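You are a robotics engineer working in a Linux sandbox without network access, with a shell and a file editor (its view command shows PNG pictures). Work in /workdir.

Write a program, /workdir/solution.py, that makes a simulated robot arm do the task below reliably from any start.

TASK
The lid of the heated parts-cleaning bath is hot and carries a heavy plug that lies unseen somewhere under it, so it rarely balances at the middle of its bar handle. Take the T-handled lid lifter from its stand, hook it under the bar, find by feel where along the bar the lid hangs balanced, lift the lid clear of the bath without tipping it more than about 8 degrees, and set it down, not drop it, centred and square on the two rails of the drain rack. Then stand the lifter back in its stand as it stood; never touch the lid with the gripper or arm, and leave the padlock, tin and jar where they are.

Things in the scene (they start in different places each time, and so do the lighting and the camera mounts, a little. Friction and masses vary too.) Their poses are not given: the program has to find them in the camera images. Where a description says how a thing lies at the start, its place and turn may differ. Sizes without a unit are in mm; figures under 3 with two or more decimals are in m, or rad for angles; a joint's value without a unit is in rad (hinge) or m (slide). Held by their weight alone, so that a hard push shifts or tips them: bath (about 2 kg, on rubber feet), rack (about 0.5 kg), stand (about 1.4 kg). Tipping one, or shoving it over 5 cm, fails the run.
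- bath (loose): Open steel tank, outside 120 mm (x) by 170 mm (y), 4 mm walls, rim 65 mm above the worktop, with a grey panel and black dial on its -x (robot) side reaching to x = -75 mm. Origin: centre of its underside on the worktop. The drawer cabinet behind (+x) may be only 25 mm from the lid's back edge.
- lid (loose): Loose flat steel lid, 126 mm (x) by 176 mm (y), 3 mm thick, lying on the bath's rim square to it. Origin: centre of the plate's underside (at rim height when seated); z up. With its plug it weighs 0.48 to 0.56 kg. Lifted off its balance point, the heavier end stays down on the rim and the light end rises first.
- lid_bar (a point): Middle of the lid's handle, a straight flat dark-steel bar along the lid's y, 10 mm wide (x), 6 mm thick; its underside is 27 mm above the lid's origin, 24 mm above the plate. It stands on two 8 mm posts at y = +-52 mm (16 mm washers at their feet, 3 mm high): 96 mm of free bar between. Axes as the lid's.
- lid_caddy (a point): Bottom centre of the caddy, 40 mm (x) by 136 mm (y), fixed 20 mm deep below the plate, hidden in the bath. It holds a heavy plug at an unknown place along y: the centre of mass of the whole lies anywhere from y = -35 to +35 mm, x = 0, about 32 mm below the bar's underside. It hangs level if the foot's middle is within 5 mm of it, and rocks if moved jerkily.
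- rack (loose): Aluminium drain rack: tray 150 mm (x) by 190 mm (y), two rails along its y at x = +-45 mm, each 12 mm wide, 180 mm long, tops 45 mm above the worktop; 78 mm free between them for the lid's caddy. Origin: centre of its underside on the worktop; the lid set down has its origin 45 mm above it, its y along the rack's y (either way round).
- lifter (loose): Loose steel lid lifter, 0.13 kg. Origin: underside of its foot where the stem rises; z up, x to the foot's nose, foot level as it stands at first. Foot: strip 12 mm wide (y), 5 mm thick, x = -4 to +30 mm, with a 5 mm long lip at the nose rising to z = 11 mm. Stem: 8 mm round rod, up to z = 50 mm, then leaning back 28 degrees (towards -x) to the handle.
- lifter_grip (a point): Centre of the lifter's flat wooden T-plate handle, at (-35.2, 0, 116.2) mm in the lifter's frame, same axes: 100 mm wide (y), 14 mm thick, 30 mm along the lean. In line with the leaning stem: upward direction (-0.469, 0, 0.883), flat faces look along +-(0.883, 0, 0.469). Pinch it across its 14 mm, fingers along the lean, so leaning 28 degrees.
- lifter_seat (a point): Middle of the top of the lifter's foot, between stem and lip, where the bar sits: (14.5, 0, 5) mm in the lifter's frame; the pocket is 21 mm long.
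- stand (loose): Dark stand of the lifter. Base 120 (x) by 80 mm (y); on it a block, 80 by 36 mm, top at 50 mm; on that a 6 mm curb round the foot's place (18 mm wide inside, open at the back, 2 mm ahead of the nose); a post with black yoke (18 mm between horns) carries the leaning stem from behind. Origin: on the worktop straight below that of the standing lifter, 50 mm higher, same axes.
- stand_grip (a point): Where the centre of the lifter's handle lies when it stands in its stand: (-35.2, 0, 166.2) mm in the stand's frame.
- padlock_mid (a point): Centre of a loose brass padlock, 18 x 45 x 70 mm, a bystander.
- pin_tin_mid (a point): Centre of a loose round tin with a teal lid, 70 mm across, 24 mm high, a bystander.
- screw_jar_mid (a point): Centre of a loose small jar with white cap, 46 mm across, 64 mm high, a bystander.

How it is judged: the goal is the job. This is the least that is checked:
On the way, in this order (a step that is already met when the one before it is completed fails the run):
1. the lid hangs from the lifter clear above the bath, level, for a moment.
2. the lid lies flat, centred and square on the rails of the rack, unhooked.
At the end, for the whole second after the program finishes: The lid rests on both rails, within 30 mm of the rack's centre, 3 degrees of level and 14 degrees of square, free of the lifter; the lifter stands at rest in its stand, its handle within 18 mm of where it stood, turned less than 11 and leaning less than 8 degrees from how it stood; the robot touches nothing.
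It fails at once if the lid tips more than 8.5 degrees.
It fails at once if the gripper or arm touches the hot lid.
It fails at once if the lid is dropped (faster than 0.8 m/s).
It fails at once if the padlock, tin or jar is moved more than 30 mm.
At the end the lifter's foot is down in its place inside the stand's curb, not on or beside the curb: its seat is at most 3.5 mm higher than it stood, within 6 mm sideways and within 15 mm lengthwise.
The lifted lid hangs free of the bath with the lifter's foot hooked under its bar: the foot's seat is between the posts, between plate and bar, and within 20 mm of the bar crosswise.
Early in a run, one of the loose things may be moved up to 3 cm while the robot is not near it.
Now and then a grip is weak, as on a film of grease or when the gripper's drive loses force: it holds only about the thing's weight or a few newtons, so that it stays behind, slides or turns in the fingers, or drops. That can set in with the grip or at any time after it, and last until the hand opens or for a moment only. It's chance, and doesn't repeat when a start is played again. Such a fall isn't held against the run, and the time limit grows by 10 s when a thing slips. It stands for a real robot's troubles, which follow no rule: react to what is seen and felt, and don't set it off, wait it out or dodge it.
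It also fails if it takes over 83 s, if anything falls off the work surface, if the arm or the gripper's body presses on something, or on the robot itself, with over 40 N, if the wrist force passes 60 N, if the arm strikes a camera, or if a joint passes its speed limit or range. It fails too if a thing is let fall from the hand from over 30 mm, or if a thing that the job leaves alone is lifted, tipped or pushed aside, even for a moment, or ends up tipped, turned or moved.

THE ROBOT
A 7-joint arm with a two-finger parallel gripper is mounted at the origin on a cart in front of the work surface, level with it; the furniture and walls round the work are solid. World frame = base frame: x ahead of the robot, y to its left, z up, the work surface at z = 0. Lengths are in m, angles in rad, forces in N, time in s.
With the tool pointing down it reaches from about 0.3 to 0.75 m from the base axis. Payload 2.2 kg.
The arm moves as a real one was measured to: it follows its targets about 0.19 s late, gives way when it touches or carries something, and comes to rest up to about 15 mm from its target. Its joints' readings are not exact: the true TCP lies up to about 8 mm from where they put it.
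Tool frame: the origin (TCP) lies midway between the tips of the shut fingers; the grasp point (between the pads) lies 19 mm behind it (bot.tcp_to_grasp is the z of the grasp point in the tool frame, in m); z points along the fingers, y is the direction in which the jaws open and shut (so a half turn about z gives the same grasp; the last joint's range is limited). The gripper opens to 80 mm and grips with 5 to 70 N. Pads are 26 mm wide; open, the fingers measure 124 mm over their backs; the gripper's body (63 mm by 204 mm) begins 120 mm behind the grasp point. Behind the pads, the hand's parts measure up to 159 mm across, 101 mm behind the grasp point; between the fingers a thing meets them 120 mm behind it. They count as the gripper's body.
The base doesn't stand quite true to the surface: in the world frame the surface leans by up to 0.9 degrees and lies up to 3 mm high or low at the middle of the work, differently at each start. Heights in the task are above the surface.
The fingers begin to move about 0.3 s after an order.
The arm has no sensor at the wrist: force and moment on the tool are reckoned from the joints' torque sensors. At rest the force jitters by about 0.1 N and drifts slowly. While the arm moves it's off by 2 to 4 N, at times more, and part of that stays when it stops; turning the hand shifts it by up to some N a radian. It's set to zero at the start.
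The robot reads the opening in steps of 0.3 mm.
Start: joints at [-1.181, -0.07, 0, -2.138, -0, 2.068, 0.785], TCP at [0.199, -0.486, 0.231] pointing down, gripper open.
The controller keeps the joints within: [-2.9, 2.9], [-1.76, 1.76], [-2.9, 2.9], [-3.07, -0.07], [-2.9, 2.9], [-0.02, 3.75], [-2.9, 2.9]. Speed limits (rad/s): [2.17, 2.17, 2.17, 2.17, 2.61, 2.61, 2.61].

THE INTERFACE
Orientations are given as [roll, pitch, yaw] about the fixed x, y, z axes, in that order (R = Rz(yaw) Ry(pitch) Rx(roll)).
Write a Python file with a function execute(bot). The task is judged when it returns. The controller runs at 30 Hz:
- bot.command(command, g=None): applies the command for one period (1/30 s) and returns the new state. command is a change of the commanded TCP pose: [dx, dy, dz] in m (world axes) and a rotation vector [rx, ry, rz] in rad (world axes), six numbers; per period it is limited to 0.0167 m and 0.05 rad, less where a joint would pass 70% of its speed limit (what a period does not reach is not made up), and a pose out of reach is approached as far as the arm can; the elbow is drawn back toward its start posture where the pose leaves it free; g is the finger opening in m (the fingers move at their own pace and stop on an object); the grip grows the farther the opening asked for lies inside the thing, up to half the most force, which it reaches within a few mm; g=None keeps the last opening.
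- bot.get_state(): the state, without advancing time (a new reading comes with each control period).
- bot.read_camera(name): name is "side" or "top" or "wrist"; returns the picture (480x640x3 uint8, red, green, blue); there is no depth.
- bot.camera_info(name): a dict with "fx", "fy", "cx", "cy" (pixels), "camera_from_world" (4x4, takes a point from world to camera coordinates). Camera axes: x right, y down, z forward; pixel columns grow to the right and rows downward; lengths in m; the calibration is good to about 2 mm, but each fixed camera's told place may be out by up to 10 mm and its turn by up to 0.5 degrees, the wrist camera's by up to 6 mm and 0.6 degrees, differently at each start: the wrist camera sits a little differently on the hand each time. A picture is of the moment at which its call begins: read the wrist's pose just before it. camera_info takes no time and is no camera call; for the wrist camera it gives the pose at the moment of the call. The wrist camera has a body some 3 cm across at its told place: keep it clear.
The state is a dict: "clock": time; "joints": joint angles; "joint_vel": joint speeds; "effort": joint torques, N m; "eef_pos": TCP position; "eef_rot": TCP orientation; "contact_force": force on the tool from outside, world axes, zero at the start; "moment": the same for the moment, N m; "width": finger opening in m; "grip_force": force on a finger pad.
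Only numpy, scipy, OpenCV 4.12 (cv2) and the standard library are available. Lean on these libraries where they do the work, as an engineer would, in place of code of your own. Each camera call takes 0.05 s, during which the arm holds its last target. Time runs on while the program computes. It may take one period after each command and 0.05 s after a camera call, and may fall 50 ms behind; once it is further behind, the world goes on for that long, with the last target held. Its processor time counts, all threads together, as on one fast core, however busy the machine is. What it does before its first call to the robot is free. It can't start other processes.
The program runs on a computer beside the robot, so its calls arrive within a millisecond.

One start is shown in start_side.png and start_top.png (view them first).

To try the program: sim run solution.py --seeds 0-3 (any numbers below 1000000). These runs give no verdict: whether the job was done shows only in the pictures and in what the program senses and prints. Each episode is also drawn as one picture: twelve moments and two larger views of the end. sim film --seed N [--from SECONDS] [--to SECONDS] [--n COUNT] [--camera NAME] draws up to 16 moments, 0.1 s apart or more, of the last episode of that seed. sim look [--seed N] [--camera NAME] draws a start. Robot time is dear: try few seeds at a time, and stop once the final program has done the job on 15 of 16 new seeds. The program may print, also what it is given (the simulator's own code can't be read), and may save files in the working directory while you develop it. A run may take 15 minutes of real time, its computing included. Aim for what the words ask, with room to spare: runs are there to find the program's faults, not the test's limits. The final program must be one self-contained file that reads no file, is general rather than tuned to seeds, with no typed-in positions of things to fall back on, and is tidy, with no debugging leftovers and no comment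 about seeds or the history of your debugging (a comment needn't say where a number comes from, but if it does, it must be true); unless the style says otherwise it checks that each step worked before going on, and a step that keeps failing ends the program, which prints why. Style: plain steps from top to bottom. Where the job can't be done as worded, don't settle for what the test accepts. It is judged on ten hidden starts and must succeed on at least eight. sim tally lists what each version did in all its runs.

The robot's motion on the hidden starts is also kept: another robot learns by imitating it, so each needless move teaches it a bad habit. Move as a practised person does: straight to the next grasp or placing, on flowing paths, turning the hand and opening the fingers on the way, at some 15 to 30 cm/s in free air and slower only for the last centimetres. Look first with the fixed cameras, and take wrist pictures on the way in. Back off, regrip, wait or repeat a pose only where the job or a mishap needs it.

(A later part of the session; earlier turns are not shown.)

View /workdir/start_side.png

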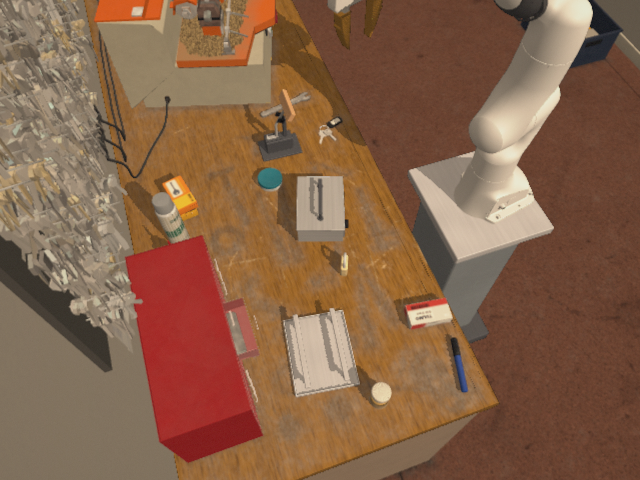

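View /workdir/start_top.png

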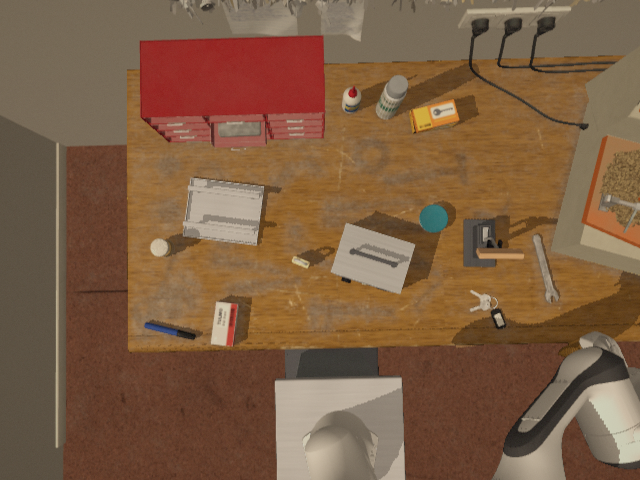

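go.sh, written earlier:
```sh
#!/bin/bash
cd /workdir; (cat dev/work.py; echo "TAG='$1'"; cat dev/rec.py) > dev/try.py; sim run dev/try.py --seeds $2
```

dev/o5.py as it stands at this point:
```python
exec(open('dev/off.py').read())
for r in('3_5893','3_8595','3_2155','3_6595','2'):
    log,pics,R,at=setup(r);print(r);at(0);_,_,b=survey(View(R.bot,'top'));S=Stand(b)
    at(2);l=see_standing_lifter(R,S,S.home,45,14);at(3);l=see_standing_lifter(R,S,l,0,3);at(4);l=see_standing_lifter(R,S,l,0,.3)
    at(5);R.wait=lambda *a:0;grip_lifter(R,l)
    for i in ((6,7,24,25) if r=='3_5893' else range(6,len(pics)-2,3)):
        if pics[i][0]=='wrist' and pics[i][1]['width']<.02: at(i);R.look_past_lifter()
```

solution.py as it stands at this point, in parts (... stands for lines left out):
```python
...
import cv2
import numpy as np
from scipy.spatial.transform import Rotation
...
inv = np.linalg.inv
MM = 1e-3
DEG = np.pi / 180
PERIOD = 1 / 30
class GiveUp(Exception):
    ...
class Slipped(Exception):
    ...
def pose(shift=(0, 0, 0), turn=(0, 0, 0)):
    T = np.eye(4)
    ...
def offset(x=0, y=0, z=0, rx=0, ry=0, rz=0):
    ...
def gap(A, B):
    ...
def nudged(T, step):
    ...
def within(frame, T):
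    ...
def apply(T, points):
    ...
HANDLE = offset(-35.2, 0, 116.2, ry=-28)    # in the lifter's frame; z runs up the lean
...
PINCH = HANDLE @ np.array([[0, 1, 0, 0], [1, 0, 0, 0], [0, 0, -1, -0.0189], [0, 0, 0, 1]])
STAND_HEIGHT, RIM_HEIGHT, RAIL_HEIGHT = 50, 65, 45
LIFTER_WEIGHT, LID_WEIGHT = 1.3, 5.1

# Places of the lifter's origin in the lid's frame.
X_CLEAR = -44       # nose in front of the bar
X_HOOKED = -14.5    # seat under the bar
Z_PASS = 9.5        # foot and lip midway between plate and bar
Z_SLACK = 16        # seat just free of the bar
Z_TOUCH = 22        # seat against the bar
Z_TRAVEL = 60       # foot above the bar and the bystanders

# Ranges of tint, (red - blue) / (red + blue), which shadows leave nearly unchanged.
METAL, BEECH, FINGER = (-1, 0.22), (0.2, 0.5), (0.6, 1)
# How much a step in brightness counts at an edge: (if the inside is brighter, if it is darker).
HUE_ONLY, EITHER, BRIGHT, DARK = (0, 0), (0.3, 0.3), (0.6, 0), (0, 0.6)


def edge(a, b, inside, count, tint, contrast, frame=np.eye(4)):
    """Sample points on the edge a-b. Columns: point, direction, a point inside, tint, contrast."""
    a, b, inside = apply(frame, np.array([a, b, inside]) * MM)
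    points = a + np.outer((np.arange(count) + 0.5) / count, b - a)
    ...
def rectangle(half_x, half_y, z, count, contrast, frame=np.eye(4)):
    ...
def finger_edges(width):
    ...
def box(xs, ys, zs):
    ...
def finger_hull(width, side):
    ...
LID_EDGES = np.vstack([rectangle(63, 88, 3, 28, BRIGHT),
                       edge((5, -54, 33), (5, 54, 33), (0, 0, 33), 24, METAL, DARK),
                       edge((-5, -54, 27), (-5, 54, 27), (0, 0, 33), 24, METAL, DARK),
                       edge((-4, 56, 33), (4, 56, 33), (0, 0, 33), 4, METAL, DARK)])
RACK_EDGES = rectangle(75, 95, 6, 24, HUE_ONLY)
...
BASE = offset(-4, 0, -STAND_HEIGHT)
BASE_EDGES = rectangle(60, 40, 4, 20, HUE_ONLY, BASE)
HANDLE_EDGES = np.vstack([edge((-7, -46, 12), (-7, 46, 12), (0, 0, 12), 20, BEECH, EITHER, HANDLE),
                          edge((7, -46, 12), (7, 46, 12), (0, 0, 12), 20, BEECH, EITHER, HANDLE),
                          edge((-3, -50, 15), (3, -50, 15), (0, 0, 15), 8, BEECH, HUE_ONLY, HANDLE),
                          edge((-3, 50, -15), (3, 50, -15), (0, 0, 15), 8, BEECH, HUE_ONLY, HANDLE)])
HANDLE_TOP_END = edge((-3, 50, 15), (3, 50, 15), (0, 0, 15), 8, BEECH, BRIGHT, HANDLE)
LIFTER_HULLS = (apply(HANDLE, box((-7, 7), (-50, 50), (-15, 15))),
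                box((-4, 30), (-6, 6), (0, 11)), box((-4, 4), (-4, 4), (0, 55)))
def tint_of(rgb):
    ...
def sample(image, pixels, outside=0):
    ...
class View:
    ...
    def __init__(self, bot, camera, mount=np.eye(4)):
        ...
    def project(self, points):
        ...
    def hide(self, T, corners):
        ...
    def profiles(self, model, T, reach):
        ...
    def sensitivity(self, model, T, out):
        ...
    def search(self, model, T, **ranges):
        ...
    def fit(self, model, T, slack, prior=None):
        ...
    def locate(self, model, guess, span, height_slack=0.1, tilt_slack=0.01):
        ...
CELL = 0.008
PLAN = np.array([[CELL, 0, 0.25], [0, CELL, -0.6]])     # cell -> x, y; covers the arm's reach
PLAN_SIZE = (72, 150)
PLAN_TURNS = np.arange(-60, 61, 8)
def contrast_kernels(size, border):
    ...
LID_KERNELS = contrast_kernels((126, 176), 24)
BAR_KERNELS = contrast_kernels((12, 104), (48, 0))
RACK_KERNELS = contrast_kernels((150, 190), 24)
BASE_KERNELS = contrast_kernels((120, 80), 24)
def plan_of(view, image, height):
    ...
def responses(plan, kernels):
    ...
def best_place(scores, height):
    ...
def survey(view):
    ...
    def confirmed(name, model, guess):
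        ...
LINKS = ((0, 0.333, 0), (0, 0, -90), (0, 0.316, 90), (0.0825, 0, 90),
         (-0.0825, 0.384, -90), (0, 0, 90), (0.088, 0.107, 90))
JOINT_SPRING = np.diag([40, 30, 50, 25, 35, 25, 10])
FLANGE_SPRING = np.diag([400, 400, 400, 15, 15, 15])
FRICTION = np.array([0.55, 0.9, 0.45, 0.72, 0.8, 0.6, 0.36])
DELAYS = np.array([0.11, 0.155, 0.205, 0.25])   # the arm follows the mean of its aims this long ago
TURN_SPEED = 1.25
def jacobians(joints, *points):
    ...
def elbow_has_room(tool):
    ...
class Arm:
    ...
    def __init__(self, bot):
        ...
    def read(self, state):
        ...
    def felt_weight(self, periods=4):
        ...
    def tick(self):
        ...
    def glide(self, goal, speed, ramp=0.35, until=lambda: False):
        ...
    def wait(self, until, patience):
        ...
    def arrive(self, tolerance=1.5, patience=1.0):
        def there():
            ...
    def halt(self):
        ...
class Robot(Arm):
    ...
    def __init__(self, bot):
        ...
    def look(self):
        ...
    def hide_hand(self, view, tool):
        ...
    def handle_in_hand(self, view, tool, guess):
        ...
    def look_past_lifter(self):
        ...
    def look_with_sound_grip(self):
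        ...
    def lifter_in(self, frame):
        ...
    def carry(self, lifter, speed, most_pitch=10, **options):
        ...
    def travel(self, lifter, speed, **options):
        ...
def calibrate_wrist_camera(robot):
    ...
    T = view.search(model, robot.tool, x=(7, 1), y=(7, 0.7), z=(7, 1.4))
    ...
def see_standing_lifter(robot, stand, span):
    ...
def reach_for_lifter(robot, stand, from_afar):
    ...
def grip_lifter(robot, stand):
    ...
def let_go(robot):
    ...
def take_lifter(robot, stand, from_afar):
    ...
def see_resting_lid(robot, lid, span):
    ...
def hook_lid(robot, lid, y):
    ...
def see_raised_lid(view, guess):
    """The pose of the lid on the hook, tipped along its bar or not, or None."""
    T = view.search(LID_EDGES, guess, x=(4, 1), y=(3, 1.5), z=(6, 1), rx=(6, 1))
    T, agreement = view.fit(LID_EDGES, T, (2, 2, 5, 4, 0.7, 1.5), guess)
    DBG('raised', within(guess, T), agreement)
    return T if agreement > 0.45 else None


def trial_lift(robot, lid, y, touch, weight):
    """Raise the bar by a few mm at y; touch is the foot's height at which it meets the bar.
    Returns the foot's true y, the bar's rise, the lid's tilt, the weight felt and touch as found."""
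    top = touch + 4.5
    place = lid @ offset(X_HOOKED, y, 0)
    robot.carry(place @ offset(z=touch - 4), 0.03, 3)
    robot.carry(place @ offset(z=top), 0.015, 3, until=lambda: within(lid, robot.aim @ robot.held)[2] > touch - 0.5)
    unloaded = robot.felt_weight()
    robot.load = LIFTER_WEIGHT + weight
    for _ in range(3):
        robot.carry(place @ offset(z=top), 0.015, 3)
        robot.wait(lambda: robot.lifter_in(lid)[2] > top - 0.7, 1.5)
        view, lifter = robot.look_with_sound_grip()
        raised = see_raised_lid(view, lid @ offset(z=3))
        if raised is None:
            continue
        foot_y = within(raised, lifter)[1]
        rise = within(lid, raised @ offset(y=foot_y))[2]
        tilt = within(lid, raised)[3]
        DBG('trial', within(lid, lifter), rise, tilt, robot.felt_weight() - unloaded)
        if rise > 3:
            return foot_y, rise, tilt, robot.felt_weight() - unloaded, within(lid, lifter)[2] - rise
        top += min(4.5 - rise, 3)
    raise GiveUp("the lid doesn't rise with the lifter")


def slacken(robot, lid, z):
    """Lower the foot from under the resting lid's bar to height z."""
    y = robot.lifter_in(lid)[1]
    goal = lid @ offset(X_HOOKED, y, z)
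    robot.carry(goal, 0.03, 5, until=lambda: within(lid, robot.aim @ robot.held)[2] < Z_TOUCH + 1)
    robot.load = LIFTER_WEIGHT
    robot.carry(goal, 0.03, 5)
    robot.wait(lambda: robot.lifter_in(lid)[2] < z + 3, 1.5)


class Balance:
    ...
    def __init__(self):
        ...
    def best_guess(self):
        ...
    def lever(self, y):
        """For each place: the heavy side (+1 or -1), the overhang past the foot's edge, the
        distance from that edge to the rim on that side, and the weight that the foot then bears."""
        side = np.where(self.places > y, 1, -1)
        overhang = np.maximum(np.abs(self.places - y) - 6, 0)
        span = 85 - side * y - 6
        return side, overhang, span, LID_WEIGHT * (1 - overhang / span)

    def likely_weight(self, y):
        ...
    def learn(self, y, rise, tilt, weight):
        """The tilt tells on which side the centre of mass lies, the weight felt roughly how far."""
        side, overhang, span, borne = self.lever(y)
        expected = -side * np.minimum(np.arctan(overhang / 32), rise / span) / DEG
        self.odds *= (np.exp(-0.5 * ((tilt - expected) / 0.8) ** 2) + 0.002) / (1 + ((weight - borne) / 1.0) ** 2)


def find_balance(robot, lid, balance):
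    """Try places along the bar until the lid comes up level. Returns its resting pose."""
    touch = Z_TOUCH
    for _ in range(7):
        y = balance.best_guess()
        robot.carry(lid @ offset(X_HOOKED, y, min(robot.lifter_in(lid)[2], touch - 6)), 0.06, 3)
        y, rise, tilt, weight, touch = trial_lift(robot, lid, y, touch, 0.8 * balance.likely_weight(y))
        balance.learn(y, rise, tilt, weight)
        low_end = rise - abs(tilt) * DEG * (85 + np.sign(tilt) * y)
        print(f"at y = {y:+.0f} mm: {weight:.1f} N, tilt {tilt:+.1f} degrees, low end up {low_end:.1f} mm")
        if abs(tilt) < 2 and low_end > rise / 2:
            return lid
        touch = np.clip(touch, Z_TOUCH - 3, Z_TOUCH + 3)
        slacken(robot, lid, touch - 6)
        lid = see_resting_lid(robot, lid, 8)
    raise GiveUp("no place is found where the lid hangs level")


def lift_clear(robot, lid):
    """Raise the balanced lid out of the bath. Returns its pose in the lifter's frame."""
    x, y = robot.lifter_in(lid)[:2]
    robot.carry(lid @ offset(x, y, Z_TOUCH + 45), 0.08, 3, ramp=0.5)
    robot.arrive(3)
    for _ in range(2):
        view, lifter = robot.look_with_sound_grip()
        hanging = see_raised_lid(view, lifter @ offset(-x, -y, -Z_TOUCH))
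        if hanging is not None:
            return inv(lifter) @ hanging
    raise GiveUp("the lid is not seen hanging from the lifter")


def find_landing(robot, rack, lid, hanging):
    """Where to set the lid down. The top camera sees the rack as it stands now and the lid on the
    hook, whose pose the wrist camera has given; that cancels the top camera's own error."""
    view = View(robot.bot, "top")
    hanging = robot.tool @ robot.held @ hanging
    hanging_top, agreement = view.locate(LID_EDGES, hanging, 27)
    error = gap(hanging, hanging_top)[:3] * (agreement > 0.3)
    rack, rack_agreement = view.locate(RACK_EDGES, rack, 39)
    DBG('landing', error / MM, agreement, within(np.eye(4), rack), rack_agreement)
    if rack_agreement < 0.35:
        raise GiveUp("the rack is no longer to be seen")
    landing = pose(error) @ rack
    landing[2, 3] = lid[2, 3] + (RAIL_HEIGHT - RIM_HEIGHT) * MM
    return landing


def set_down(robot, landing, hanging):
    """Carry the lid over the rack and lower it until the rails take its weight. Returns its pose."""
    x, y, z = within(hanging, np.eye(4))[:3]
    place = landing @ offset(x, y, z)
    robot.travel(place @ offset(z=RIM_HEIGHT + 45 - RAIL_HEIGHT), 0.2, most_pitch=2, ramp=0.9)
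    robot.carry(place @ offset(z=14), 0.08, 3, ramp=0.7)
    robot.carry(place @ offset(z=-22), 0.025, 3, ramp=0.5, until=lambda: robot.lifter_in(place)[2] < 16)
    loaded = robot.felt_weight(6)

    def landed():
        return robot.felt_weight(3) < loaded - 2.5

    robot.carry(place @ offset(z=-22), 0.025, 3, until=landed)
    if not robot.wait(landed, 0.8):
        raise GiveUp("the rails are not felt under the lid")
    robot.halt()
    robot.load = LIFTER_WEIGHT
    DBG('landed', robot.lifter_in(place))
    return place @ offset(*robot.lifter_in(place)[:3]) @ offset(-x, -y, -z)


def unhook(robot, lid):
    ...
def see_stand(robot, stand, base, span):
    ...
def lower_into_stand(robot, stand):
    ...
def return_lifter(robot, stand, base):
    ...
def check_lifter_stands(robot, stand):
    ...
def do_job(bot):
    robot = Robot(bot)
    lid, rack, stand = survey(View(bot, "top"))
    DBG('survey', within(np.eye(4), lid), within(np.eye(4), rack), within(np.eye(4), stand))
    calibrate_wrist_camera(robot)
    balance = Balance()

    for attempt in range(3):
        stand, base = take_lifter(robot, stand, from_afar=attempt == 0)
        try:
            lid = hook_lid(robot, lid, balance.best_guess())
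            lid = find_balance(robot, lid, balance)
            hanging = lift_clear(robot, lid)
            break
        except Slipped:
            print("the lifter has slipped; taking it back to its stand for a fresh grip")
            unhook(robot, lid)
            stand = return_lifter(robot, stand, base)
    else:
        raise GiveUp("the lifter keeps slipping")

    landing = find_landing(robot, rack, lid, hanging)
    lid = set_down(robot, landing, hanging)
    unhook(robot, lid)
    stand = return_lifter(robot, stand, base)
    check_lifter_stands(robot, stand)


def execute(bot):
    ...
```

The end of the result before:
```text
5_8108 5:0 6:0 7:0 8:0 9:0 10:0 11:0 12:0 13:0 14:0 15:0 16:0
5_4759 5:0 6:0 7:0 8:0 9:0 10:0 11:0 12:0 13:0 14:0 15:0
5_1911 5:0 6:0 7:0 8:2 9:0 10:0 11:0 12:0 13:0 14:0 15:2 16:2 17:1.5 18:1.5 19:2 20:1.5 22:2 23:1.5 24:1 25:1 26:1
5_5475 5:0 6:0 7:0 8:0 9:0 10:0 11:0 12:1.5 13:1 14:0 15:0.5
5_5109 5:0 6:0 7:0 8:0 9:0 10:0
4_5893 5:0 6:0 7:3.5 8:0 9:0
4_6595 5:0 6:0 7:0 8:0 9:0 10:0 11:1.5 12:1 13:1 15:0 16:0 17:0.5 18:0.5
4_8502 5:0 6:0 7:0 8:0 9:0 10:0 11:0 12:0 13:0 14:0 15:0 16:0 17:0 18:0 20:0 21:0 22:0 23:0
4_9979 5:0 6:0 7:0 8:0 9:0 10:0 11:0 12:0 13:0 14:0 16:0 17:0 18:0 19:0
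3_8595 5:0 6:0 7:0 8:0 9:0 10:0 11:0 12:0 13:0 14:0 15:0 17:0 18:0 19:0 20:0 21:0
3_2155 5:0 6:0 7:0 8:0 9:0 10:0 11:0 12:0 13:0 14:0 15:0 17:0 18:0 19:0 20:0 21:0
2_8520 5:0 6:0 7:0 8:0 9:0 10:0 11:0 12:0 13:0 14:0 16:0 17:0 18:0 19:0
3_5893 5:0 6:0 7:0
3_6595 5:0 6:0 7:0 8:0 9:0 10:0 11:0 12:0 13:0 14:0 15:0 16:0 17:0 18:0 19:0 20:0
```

```bash
cd /workdir && export OPENBLAS_NUM_THREADS=1; python3 - <<'E'
exec(open('dev/ed.py').read())
rep('''        if slide < 2.5:
            return False
        self.held = offset(z=slide + 0.5) @ self.held''','''        if slide < 3:
            return False
        self.held = offset(z=slide) @ self.held''')
between("def trial_lift(","def slacken",'''def rim_span(y, side):
    """From the edge of the foot, when that is at y, to the rim on one side (+1 or -1), in mm."""
    return 79 - side * y


def trial_lift(robot, lid, y, touch, weight):
    """Raise the bar at y, a few mm at a time, until the lid tilts or must be hanging free; touch is
    the foot's height at which it meets the bar. Returns the foot's true y, the bar's rise, the
    lid's tilt, the weight felt and touch as found."""
    enough = 2 * LEVEL * DEG * rim_span(-abs(y), 1) + RISE_BIAS     # an end on the rim would show plainly
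    step = min(5.5 * DEG * rim_span(abs(y), 1), 5.7)
    rise, top = 0, touch + step
    place = lid @ offset(X_HOOKED + X_FLEX, y, 0)
    robot.carry(lid @ offset(X_HOOKED, y, touch - 4), 0.03, 3)
    robot.carry(place @ offset(z=top), 0.015, 3, until=lambda: within(lid, robot.aim @ robot.held)[2] > touch - 0.5)
    unloaded = np.median(robot.forces[-8:])
    robot.load = LIFTER_WEIGHT + weight
    for _ in range(5):
        robot.carry(place @ offset(z=top), 0.015, 3)
        robot.wait(lambda: robot.lifter_in(lid)[2] > top - 1.2, 1.5)
        view, lifter = robot.look_with_sound_grip()
        raised = see_raised_lid(view, lid @ offset(z=rise + step - 1), height_slack=5)
        if raised is None:
            continue
        foot_y = within(raised, lifter)[1]
        tilt = within(lid, raised)[3]
        rise = within(lid, raised @ offset(y=foot_y - 6 * np.sign(tilt)))[2]
        DBG('trial', within(lid, lifter), rise, tilt, robot.felt_weight() - unloaded)
        if rise > enough or (rise > 2.5 and abs(tilt) > LEVEL):
            return foot_y, rise - RISE_BIAS, tilt, robot.felt_weight() - unloaded, within(lid, lifter)[2] - rise
        room = min((6 + side * tilt) * DEG * rim_span(y, side) for side in (-1, 1))
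        step = min(enough + 1.2 - rise, room, 5)
        top += step
    if raised is None:
        raise GiveUp("the raised lid is not to be made out")
    raise Slipped


''')
rep("span = 85 - side * y - 6","span = rim_span(y, side)")
rep("/ (1 + ((weight - borne) / 1.1) ** 2)","/ (1 + ((weight - borne) / 1.6) ** 2)")
between("def find_balance(","def find_landing",'''def lift_clear(robot, lid):
    """Raise the balanced lid out of the bath. Returns its pose in the lifter's frame, and its tilt."""
    x, y = robot.lifter_in(lid)[:2]
    robot.carry(lid @ offset(x, y, Z_TOUCH + CLEAR_LIFT), 0.08, 3, ramp=0.5)
    robot.arrive(3)
    for _ in range(2):
        view, lifter = robot.look_with_sound_grip()
        hanging = see_raised_lid(view, lifter @ offset(-X_HOOKED - X_FLEX, -y, -Z_TOUCH), height_slack=0.4)
        if hanging is not None:
            return inv(lifter) @ hanging, within(lid, hanging)[3]
    raise GiveUp("the lid is not seen hanging from the lifter")


def balance_and_lift(robot, lid, balance):
    """Try places along the bar until the lid comes up level, and lift it clear there. Returns the
    pose in which it rested, and its pose in the lifter's frame."""
    touch = Z_TOUCH - 0.5
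    for _ in range(7):
        y = balance.best_guess()
        robot.carry(lid @ offset(X_HOOKED, y, min(robot.lifter_in(lid)[2], touch - 6)), 0.06, 3)
        y, rise, tilt, weight, met = trial_lift(robot, lid, y, touch, 0.8 * balance.likely_weight(y))
        print(f"at y = {y:+.0f} mm: {weight:.1f} N, raised {rise:.1f} mm, tilt {tilt:+.1f} degrees")
        balance.learn(y, rise, tilt, weight)
        if abs(tilt) <= LEVEL:
            hanging, tilt = lift_clear(robot, lid)
            if abs(tilt) < 2 * LEVEL:
                return lid, hanging
            balance.learn(y, CLEAR_LIFT, tilt, LID_WEIGHT)
        touch = (touch + met) / 2
        slacken(robot, lid, touch - 6)
        lid = see_resting_lid(robot, lid, 8, height_slack=0.5)
    raise GiveUp("no place is found where the lid hangs level")


''')
rep('''            lid = find_balance(robot, lid, balance)
            hanging = lift_clear(robot, lid)
''','''            lid, hanging = balance_and_lift(robot, lid, balance)
''')
rep("RIM_HEIGHT + 45 - RAIL_HEIGHT","RIM_HEIGHT + CLEAR_LIFT - RAIL_HEIGHT")
rep('''Z_TRAVEL = 60       # foot above the bar and the bystanders
''','''Z_TRAVEL = 60       # foot above the bar and the bystanders

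CLEAR_LIFT = 45     # takes the caddy well over the rim
LEVEL = 2.1         # degrees that a balanced lid may seem to lean
RISE_BIAS = 1.5     # mm by which a raised lid looks higher than it is
''')
rep("height() < 3.2","height() < 4.5",2)
rep('''    lifter = see_standing_lifter(robot, stand, stand.home, 45, slack=14)''','''    first = stand.seat is None
    lifter = see_standing_lifter(robot, stand, stand.home, 45 if first else 0, slack=14 if first else 0.3)''')
rep("see_standing_lifter(robot, stand, lifter, 0, slack=3)","see_standing_lifter(robot, stand, lifter, 0, slack=3 if first else 0.3)")
rep('''    if stand.seat is None:
        stand.seat =''','''    if first:
        stand.seat =''')
save()
E
cat > dev/o9.py <<'E'
exec(open('dev/off.py').read())
def DBG(*a):pass
for r in sys.argv[1:]:
    log,pics,R,at=setup(r);at(0);_,_,b=survey(View(R.bot,'top'));S=Stand(b);R.wait=lambda *a:0;out=[]
    at(2);l=see_standing_lifter(R,S,S.home,45,14);at(3);l=see_standing_lifter(R,S,l,0,3);at(4);l=see_standing_lifter(R,S,l,0,.3)
    S.seat=inv(S.base)@l
    for i in range(5,len(pics)):
        if pics[i][0]=='wrist' and pics[i][1]['width']>.03:
            at(i);l=see_standing_lifter(R,S,S.home,0,.3);v,_=R.look()
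            T,a=v.fit(HANDLE_EDGES,v.search(HANDLE_EDGES,l,x=(4,1),y=(4,1),z=(8,1)),(5,5,5,.01,.01,3))
            print(r,i,within(S.home@HANDLE,l@HANDLE),within(S.home,T),round(a,2))
E
python3 dev/o9.py 5_4759 5_1911 5_5475 5_5109 4_5893 4_6595 4_8502 4_9979 3_8595 3_2155 2_8520
```

```text
5_4759 16 [-0.2  3.2  0.1 -0.4  0.  -0.7] [ 0.5  2.1 -1.3  0.   0.  -0.9] 0.76
5_4759 17 [-0.1  3.7  0.1 -0.3  0.  -0.5] [ 0.5  2.7 -1.2 -0.   0.  -0.6] 0.81
5_4759 18 [-0.2  2.9  0.2 -0.4  0.  -0.8] [-0.3  2.3  0.1 -0.   0.  -0.9] 0.79
5_4759 35 [ 0.4  3.2 -0.2 -0.1  0.  -0.1] [ 0.6  3.  -0.2 -0.   0.  -0.2] 0.81
5_1911 27 [-0.8 -0.2  0.5 -0.5  0.  -0.9] [-1.3 -0.5  0.7 -0.   0.  -1. ] 0.88
5_5475 16 [-0.8  0.1  0.4  0.1 -0.   0.2] [-0.8  0.1 -0.1 -0.  -0.   0.1] 0.98
5_5475 17 [-0.5  0.4  0.3  0.1  0.   0.1] [-0.7  0.6  0.3 -0.   0.   0.2] 0.97
5_5475 18 [-0.4  0.1  0.2  0.1  0.   0.1] [-2.1  0.7  3.3 -0.   0.   0.2] 0.78
5_5475 37 [ 0.3  0.6 -0.1 -0.1  0.  -0.1] [-0.5  1.1  1.5 -0.   0.  -0.1] 0.91
5_5109 11 [ 0.4 -2.8 -0.3  0.  -0.   0.1] [ 0.4 -2.6  0.1 -0.  -0.   0.1] 0.88
5_5109 12 [ 0.4 -2.6 -0.3  0.1 -0.   0.2] [-1.7 -2.1  3.9  0.  -0.   0.2] 0.81
5_5109 13 [ 0.2 -2.9 -0.2  0.  -0.   0.1] [ 0.1 -2.7  0.3  0.  -0.   0.2] 0.76
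5_5109 15 [ 0.3 -2.7 -0.2  0.2 -0.   0.3] [ 0.3 -2.2  0.2  0.  -0.   0.4] 0.86
5_5109 16 [ 0.3 -2.4 -0.3  0.2 -0.   0.4] [ 0.9 -2.4 -1.   0.  -0.   0.4] 0.91
5_5109 17 [ 0.3 -2.4 -0.3  0.2 -0.   0.4] [ 0.4 -2.2 -0.2  0.  -0.   0.4] 0.98
5_5109 34 [-0.2 -1.5 -0.  -0.1 -0.  -0.1] [-0.1 -1.7 -0.3  0.  -0.  -0.2] 0.88
4_5893 10 [-0.6  0.8  0.4  0.4  0.   0.8] [-1.   1.7  0.6 -0.   0.   0.9] 0.97
4_5893 11 [-0.3  0.9  0.1  0.4 -0.   0.8] [-0.6  1.7  0.4 -0.  -0.   0.9] 0.9
4_5893 12 [-0.2  0.5  0.1  0.4  0.   0.8] [-2.7  1.8  4.2 -0.   0.   1. ] 0.86
4_5893 16 [-0.   1.4 -0.  -0.2  0.  -0.4] [-0.8  1.7  1.4 -0.   0.  -0.5] 0.9
4_5893 17 [-0.1  1.6 -0.  -0.3 -0.  -0.5] [-0.4  1.5  0.6 -0.  -0.  -0.5] 0.93
4_5893 18 [-0.2  1.   0.1 -0.3  0.  -0.6] [-1.9  1.1  2.9  0.   0.  -0.5] 0.84
4_5893 34 [ 0.   1.  -0.  -0.   0.  -0.1] [-0.3  1.2  0.7 -0.   0.  -0.1] 0.98
4_6595 19 [-0.7 -1.3  0.2  0.2 -0.   0.3] [-0.5 -1.2 -0.4  0.  -0.   0.3] 0.86
4_8502 24 [-0.5 -1.   0.2 -0.  -0.  -0.1] [-0.5 -1.1 -0.3  0.  -0.  -0.1] 0.9
4_9979 20 [ 0.2 -1.  -0.  -0.1  0.  -0.1] [-0.4 -0.8  1.2 -0.   0.  -0.2] 0.98
3_8595 22 [ 0.5  0.5 -0.4  0.1 -0.   0.2] [ 0.5  0.8  0.3  0.  -0.   0.2] 0.95
3_2155 22 [-0.1 -0.7 -0.  -0.1 -0.  -0.2] [-0.1 -0.8  0.   0.  -0.  -0.2] 0.97
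2_8520 20 [ 0.1 -1.6 -0.2  0.1 -0.   0.2] [ 0.3 -1.5 -0.4  0.  -0.   0.3] 0.91
```

```bash
cd /workdir && export OPENBLAS_NUM_THREADS=1; dev/go.sh 6 10-13 | grep -v ' slip [012]\.[05]$'
```

```text
seed 10: ran (30.17 s, 0.24 s of it while the program computed)
  peaks (forces smoothed over 0.04 s; joint_speed as a share of its limit): {'wrist_N': 6.77, 'joint_speed': 0.5}
  printed:
    0.3 p0 survey [590.1 156.2  65.    0.   -0.  -18.3] [ 626.6 -148.9    0.    -0.    -0.     9.6] [ 524.8 -320.5   50.     0.     0.   -22. ]
    0.3 p1 mount [-3.1 -4.   2.5  0.3  0.2 -0.3] 0.97
    2.6 p2 standing [ 531.3 -332.9   51.    -0.7    0.5  -21. ] 0.86 [-0.  -0.1  0.  -0.   0.  -0.2] 1.0
    3.1 p3 standing [ 532.1 -332.1   51.1   -0.6    0.4  -21. ] 0.93 [-0.  -0.   0.   0.   0.  -0.2] 0.96
    3.9 p4 standing [ 532.2 -331.3   50.8   -0.6    0.4  -21. ] 0.88 [ 0.2  0.4  0.  -0.   0.  -0.1] 0.94
    4.6 p4 grip [ 0.4 -0.7 -0.5 -0.   0.  -0. ]
    7.5 p7 lid [594.  152.7  70.5  -0.4  -0.1 -17.1] 0.89
    7.8 p8 lid [595.  153.8  71.4  -0.5  -0.1 -17.2] 0.92
    8.5 p9 lid [595.2 154.7  71.5  -0.3  -0.  -17.2] 0.88
    9.5 p10 lid [595.3 154.2  71.6  -0.1  -0.  -17.1] 0.89
    9.5 p10 hooked [-17.3   0.7   9.2  -0.1   0.   -0.1]
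    11.0 p11 raised [ 1.3 -0.8  0.9 -3.3  0.3 -0. ] 0.85
    11.0 p11 trial [-12.6   0.4  26.    0.    0.1  -0. ] 5.29 -3.34 3.72
    at y = +0 mm: 3.7 N, raised 3.8 mm, tilt -3.3 degrees
    11.9 p12 lid [595.1 153.2  71.6  -0.1  -0.2 -17.6] 0.87
    13.4 p13 raised [ 0.1  1.5  0.4  2.7  0.1 -0.1] 0.91
    13.4 p13 trial [-12.1  22.5  25.5   0.   -0.   -0.1] 5.61 2.75 4.58
    at y = +22 mm: 4.6 N, raised 4.1 mm, tilt +2.7 degrees
    14.2 p14 lid [593.6 153.3  71.8  -0.3  -0.2 -17. ] 0.93
    15.6 p15 raised [-0.4  1.5  0.9  2.8  0.4  0.3] 0.96
    15.6 p15 trial [-12.8  12.2  25.3   0.    0.    0. ] 5.88 2.8 6.25
    at y = +12 mm: 6.3 N, raised 4.4 mm, tilt +2.8 degrees
    16.5 p16 lid [592.  151.9  72.1  -0.5  -0.2 -16.8] 0.96
    17.8 p17 raised [-0.7 -0.2  0.2 -0.5  0.6  0.1] 0.94
    17.8 p17 trial [-13.    6.6  24.6   0.    0.    0. ] 4.75 -0.52 5.92
    18.4 p18 raised [-0.6 -0.3  1.2 -0.4  0.6  0.2] 0.98
    18.4 p18 trial [-12.9   6.5  28.7  -0.    0.    0. ] 9.06 -0.44 6.34
    at y = +7 mm: 6.3 N, raised 7.6 mm, tilt -0.4 degrees
    19.3 p19 raised [ 0.8 -0.4  0.3 -0.   0.   0.3] 0.86
    19.4 p20 landing [ 7.2 -2.   0. ] 1.06 0.69 [ 633.2 -168.8    0.    -0.    -0.     9.7] 0.96
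    22.9 p20 landed [ 2.8 -0.6 -1.2 -0.1 -0.3  0.1] -2.68 -2.66
    24.2 p22 unhooked [-1.5  1.6  0.5 -0.3  0.1  0.2] 0.81
    25.6 p23 stand [ 0.3 -2.4  0.  -0.  -0.  -0.1] 0.88
    26.4 p24 stand [-0.2  1.9  0.  -0.  -0.   0.1] 0.96
    27.5 p24 seat [ 0.5 -0.2  1.5 -0.1 -0.1 -0. ] -0.66
    28.8 p25 standing [ 531.7 -332.7   51.3   -0.5    0.4  -21.1] 0.88 [-0.1  0.5  0.  -0.   0.  -0.1] 0.96
    28.8 p25 final [ 0.3 -0.2 -0.2 -0.  -0.  -0. ]
    done: the lid is on the rack and the lifter in its stand
    saved /workdir/data/run6_8108.pkl t=28.9 q4min -2.67
seed 11: ran (26.96 s, 0.12 s of it while the program computed)
  peaks (forces smoothed over 0.04 s; joint_speed as a share of its limit): {'wrist_N': 6.84, 'joint_speed': 0.56}
  printed:
    0.2 p0 survey [444.  179.2  65.   -0.   -0.  -22.7] [ 519.1 -126.4    0.    -0.    -0.   -10.6] [ 450.7 -409.4   50.    -0.     0.    -8.5]
    0.2 p1 mount [-4.6  2.   1.6 -0.4  0.1  0. ] 1.0
    2.6 p2 standing [ 464.5 -414.1   53.1   -1.9   -0.4   -6.8] 0.76 [-0.  -0.5 -0.   0.  -0.  -0.5] 0.98
    3.2 p3 standing [ 464.7 -413.9   54.    -2.1   -0.7   -8. ] 0.78 [ 0.1  0.  -0.1  0.  -0.   0.5] 0.88
    4.0 p4 standing [ 465.  -415.5   53.8   -2.1   -0.7   -7.9] 0.69 [0.2 2.6 0.  0.  0.  0.2] 0.78
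    4.7 p4 grip [ 0.3 -0.3  0.6  0.   0.1 -0. ]
    8.0 p7 slip 3.0
    8.0 p7 lid [457.5 181.7  66.4  -0.6  -1.9 -21.7] 0.73
    8.3 p8 lid [460.4 183.7  65.9  -1.1  -1.4 -21.8] 0.87
    9.1 p9 lid [460.9 183.8  65.2  -1.   -1.1 -21.6] 0.96
    10.1 p10 lid [461.5 183.3  65.3  -0.9  -1.3 -21.6] 0.97
    10.1 p10 hooked [-18.3   0.9   8.6   0.    0.3   0.1]
    11.5 p11 raised [ 0.7 -2.5  1.3 -3.4 -0.   0.4] 0.95
    11.5 p11 trial [-13.1   0.3  26.   -0.    0.1   0. ] 5.53 -3.35 4.4
    at y = +2 mm: 4.4 N, raised 4.0 mm, tilt -3.4 degrees
    12.3 p12 lid [460.8 180.8  65.7  -1.   -1.4 -21.4] 0.94
    13.9 p13 raised [-0.8  1.6  0.1 -1.1  0.1 -0.6] 0.85
    13.9 p13 trial [-13.   20.8  25.4  -0.1   0.1  -0. ] 4.18 -1.11 5.77
    14.5 p14 raised [ 0.1  1.7  1.5 -1.1  0.2 -0.5] 0.81
    14.5 p14 trial [-12.5  21.1  30.6  -0.   -0.    0. ] 9.11 -1.12 4.95
    at y = +19 mm: 4.9 N, raised 7.6 mm, tilt -1.1 degrees
    15.5 p15 raised [ 0.6  1.1 -0.  -1.6  0.1 -0.8] 0.74
    15.5 p16 landing [19.4  5.4  0. ] 0.02 0.86 [ 510.5 -100.8    0.    -0.    -0.   -10.6] 0.93
    18.7 p16 landed [ 2.5  1.  -1.   0.  -0.3  0.1] -2.73 -1.81
    20.1 p18 unhooked [-1.   2.6  0.   0.4 -0.1  0.4] 0.79
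    22.2 p19 stand [ 0.2 -2.4 -0.   0.  -0.  -0. ] 0.82
    23.0 p20 stand [-0.9  2.5 -0.   0.  -0.  -0. ] 0.64
    24.2 p20 seat [ 0.2 -0.1  1.5 -0.1 -0.1 -0. ] -0.91
    25.6 p21 standing [ 464.4 -415.    53.1   -2.1   -0.7   -7.6] 0.76 [ 0.   1.1 -0.   0.   0.  -0.2] 0.96
    25.6 p21 final [ 0.1  1.2 -0.   0.2  0.   0.4]
    done: the lid is on the rack and the lifter in its stand
    saved /workdir/data/run6_4759.pkl t=25.7 q4min -2.94
seed 12: ran (27.54 s, 0.78 s of it while the program computed)
  peaks (forces smoothed over 0.04 s; joint_speed as a share of its limit): {'wrist_N': 6.72, 'joint_speed': 0.47}
  printed:
    0.8 p0 survey [608.3 -68.   65.   -0.   -0.  -19.7] [501.1 352.1   0.    0.   -0.  -11.2] [ 622.5 -252.7   50.     0.     0.   -14.2]
    0.9 p1 mount [ 2.  -0.6 -4.3  0.2  0.   0.1] 0.97
    3.2 p2 standing [ 627.9 -263.7   56.8   -1.1   -0.7  -12.8] 0.88 [ 0.  -0.1 -0.  -0.  -0.  -0.1] 1.0
    3.7 p3 standing [ 628.4 -262.9   57.5   -1.1   -0.8  -12.7] 0.88 [ 0.   0.  -0.   0.  -0.  -0.1] 0.96
    4.5 p4 standing [ 628.3 -262.1   57.6   -1.1   -0.9  -12.7] 0.9 [ 0.3  0.1 -0.1  0.  -0.  -0.1] 0.93
    5.3 p4 grip [ 0.4 -0.5 -0.8 -0.1  0.   0. ]
    7.1 p7 lid [612.9 -77.2  73.2  -0.7  -1.1 -18.3] 0.89
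    7.4 p8 lid [614.  -75.8  73.8  -1.3  -1.5 -18.4] 0.94
    8.1 p9 lid [614.3 -74.1  73.5  -1.4  -1.5 -18.4] 0.88
    9.1 p10 lid [614.2 -74.7  73.3  -1.4  -1.4 -18.4] 0.96
    9.1 p10 hooked [-16.4   0.7   9.5   0.1  -0.1  -0. ]
    10.5 p11 raised [ 0.9  1.4  0.7  3.6  0.  -0.5] 0.93
    10.5 p11 trial [-12.5  -0.4  26.1  -0.    0.   -0. ] 5.0 3.62 5.55
    at y = -1 mm: 5.5 N, raised 3.5 mm, tilt +3.6 degrees
    11.3 p12 lid [613.4 -73.4  73.3  -1.3  -1.5 -17.8] 0.94
    12.7 p13 raised [-0.8 -0.   0.5 -0.   0.5  0. ] 0.95
    12.7 p13 trial [-13.  -16.8  26.   -0.    0.    0. ] 5.22 -0.05 6.15
    13.4 p14 raised [-0.4 -0.1  0.6  0.1  0.4  0.1] 0.94
    13.4 p14 trial [-12.7 -17.   30.3  -0.    0.   -0. ] 9.29 0.14 6.1
    at y = -17 mm: 6.1 N, raised 7.8 mm, tilt +0.1 degrees
    14.3 p15 raised [ 0.4 -0.  -0.   0.2  0.3  0. ] 0.91
    14.4 p16 landing [ 7.6 -8.1  0.4] 1.34 0.75 [488.  361.3   0.    0.   -0.  -11.2] 0.95
    18.4 p16 landed [ 1.1  0.8 -6.2  0.1 -0.1  0. ] -2.54 -0.27
    19.8 p18 unhooked [-0.3  0.3  0.   0.3 -0.1 -0. ] 0.89
    23.0 p19 stand [-0.1 -1.4 -0.   0.   0.  -0. ] 0.97
    23.8 p20 stand [-0.   1.4 -0.   0.  -0.  -0. ] 1.0
    24.8 p20 seat [ 0.2 -0.5  1.5 -0.1 -0.1 -0.1] -3.17
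    26.1 p21 standing [ 628.2 -263.2   57.5   -1.1   -0.9  -12.9] 0.9 [-0.   0.3 -0.   0.  -0.   0. ] 0.98
    26.1 p21 final [ 0.2 -0.2 -0.2 -0.1 -0.  -0.1]
    done: the lid is on the rack and the lifter in its stand
    saved /workdir/data/run6_2909.pkl t=26.2 q4min -2.67
seed 13: ran (25.05 s, 0.82 s of it while the program computed)
  peaks (forces smoothed over 0.04 s; joint_speed as a share of its limit): {'wrist_N': 6.98, 'joint_speed': 0.4}
  printed:
    0.8 p0 survey [532.8  35.9  65.    0.   -0.   -6.6] [597.4 356.7   0.    0.   -0.  -14.5] [ 488.7 -246.    50.     0.     0.   -12.6]
    0.8 p1 mount [ 0.   3.3 -2.8 -0.4  0.1  0. ] 0.97
    3.2 p2 standing [ 484.7 -256.1   50.1   -0.6    0.3  -11.5] 0.98 [-0.   0.1  0.   0.   0.   0.1] 1.0
    3.7 p3 standing [ 485.5 -255.2   50.7   -0.5    0.2  -11.5] 0.88 [-0.   0.1  0.   0.  -0.   0.1] 0.94
    4.5 p4 standing [ 485.7 -254.2   50.7   -0.4    0.2  -11.3] 0.84 [ 0.2  0.5  0.  -0.   0.   0. ] 0.94
    5.2 p4 grip [ 0.3 -0.6 -0.1  0.   0.  -0. ]
    7.4 p7 lid [527.9  29.9  68.8  -0.5  -0.3  -5.4] 0.95
    7.7 p8 lid [529.2  31.4  69.2  -0.5  -0.5  -5.4] 0.94
    8.4 p9 lid [529.7  33.1  69.2  -0.4  -0.4  -5.3] 0.92
    9.4 p10 lid [529.5  32.7  69.1  -0.4  -0.4  -5.3] 0.97
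    9.4 p10 hooked [-17.3   0.1   9.5  -0.1   0.    0. ]
    11.2 p11 raised [-0.4 -0.5  0.2 -0.4  0.5  0. ] 0.98
    11.2 p11 trial [-13.1  -0.1  26.1  -0.    0.1  -0. ] 4.81 -0.42 6.1
    11.8 p12 raised [ 0.  -0.3  1.6 -0.4  0.5  0. ] 0.97
    11.8 p12 trial [-12.6   0.1  30.1   0.    0.    0. ] 9.0 -0.43 6.23
    at y = +0 mm: 6.2 N, raised 7.5 mm, tilt -0.4 degrees
    12.8 p13 raised [ 0.4 -0.3  0.3 -0.6  0.4 -0. ] 0.94
    12.8 p14 landing [-2.5 -4.3  0.1] 1.21 0.86 [591.1 329.4   0.    0.   -0.  -14.4] 0.74
    16.1 p14 landed [ 3.1  1.8  0.9  0.2 -0.4 -0. ] -2.6 -2.75
    17.3 p16 unhooked [-1.6 -1.1 -0.2  0.3 -0.  -0.1] 0.89
    20.3 p17 stand [ 0.2 -2.1 -0.  -0.  -0.  -0.1] 0.86
    21.1 p18 stand [-0.3  1.8 -0.   0.  -0.   0.1] 0.96
    22.2 p18 seat [ 0.6 -1.6  1.6 -0.1 -0.3 -0.1] -1.87
    23.6 p19 standing [ 485.  -255.9   50.8   -0.4    0.2  -11.2] 0.83 [ 0.   0.9  0.  -0.   0.  -0.1] 0.98
    23.6 p19 final [ 0.2 -0.5 -0.1  0.   0.   0.1]
    done: the lid is on the rack and the lifter in its stand
    saved /workdir/data/run6_1070.pkl t=23.7 q4min -2.92
seed 10 drawn, picture: /workdir/pics/film_33_10.png
seed 11 drawn, picture: /workdir/pics/film_33_11.png
seed 12 drawn, picture: /workdir/pics/film_33_12.png
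seed 13 drawn, picture: /workdir/pics/film_33_13.png
4 run
```

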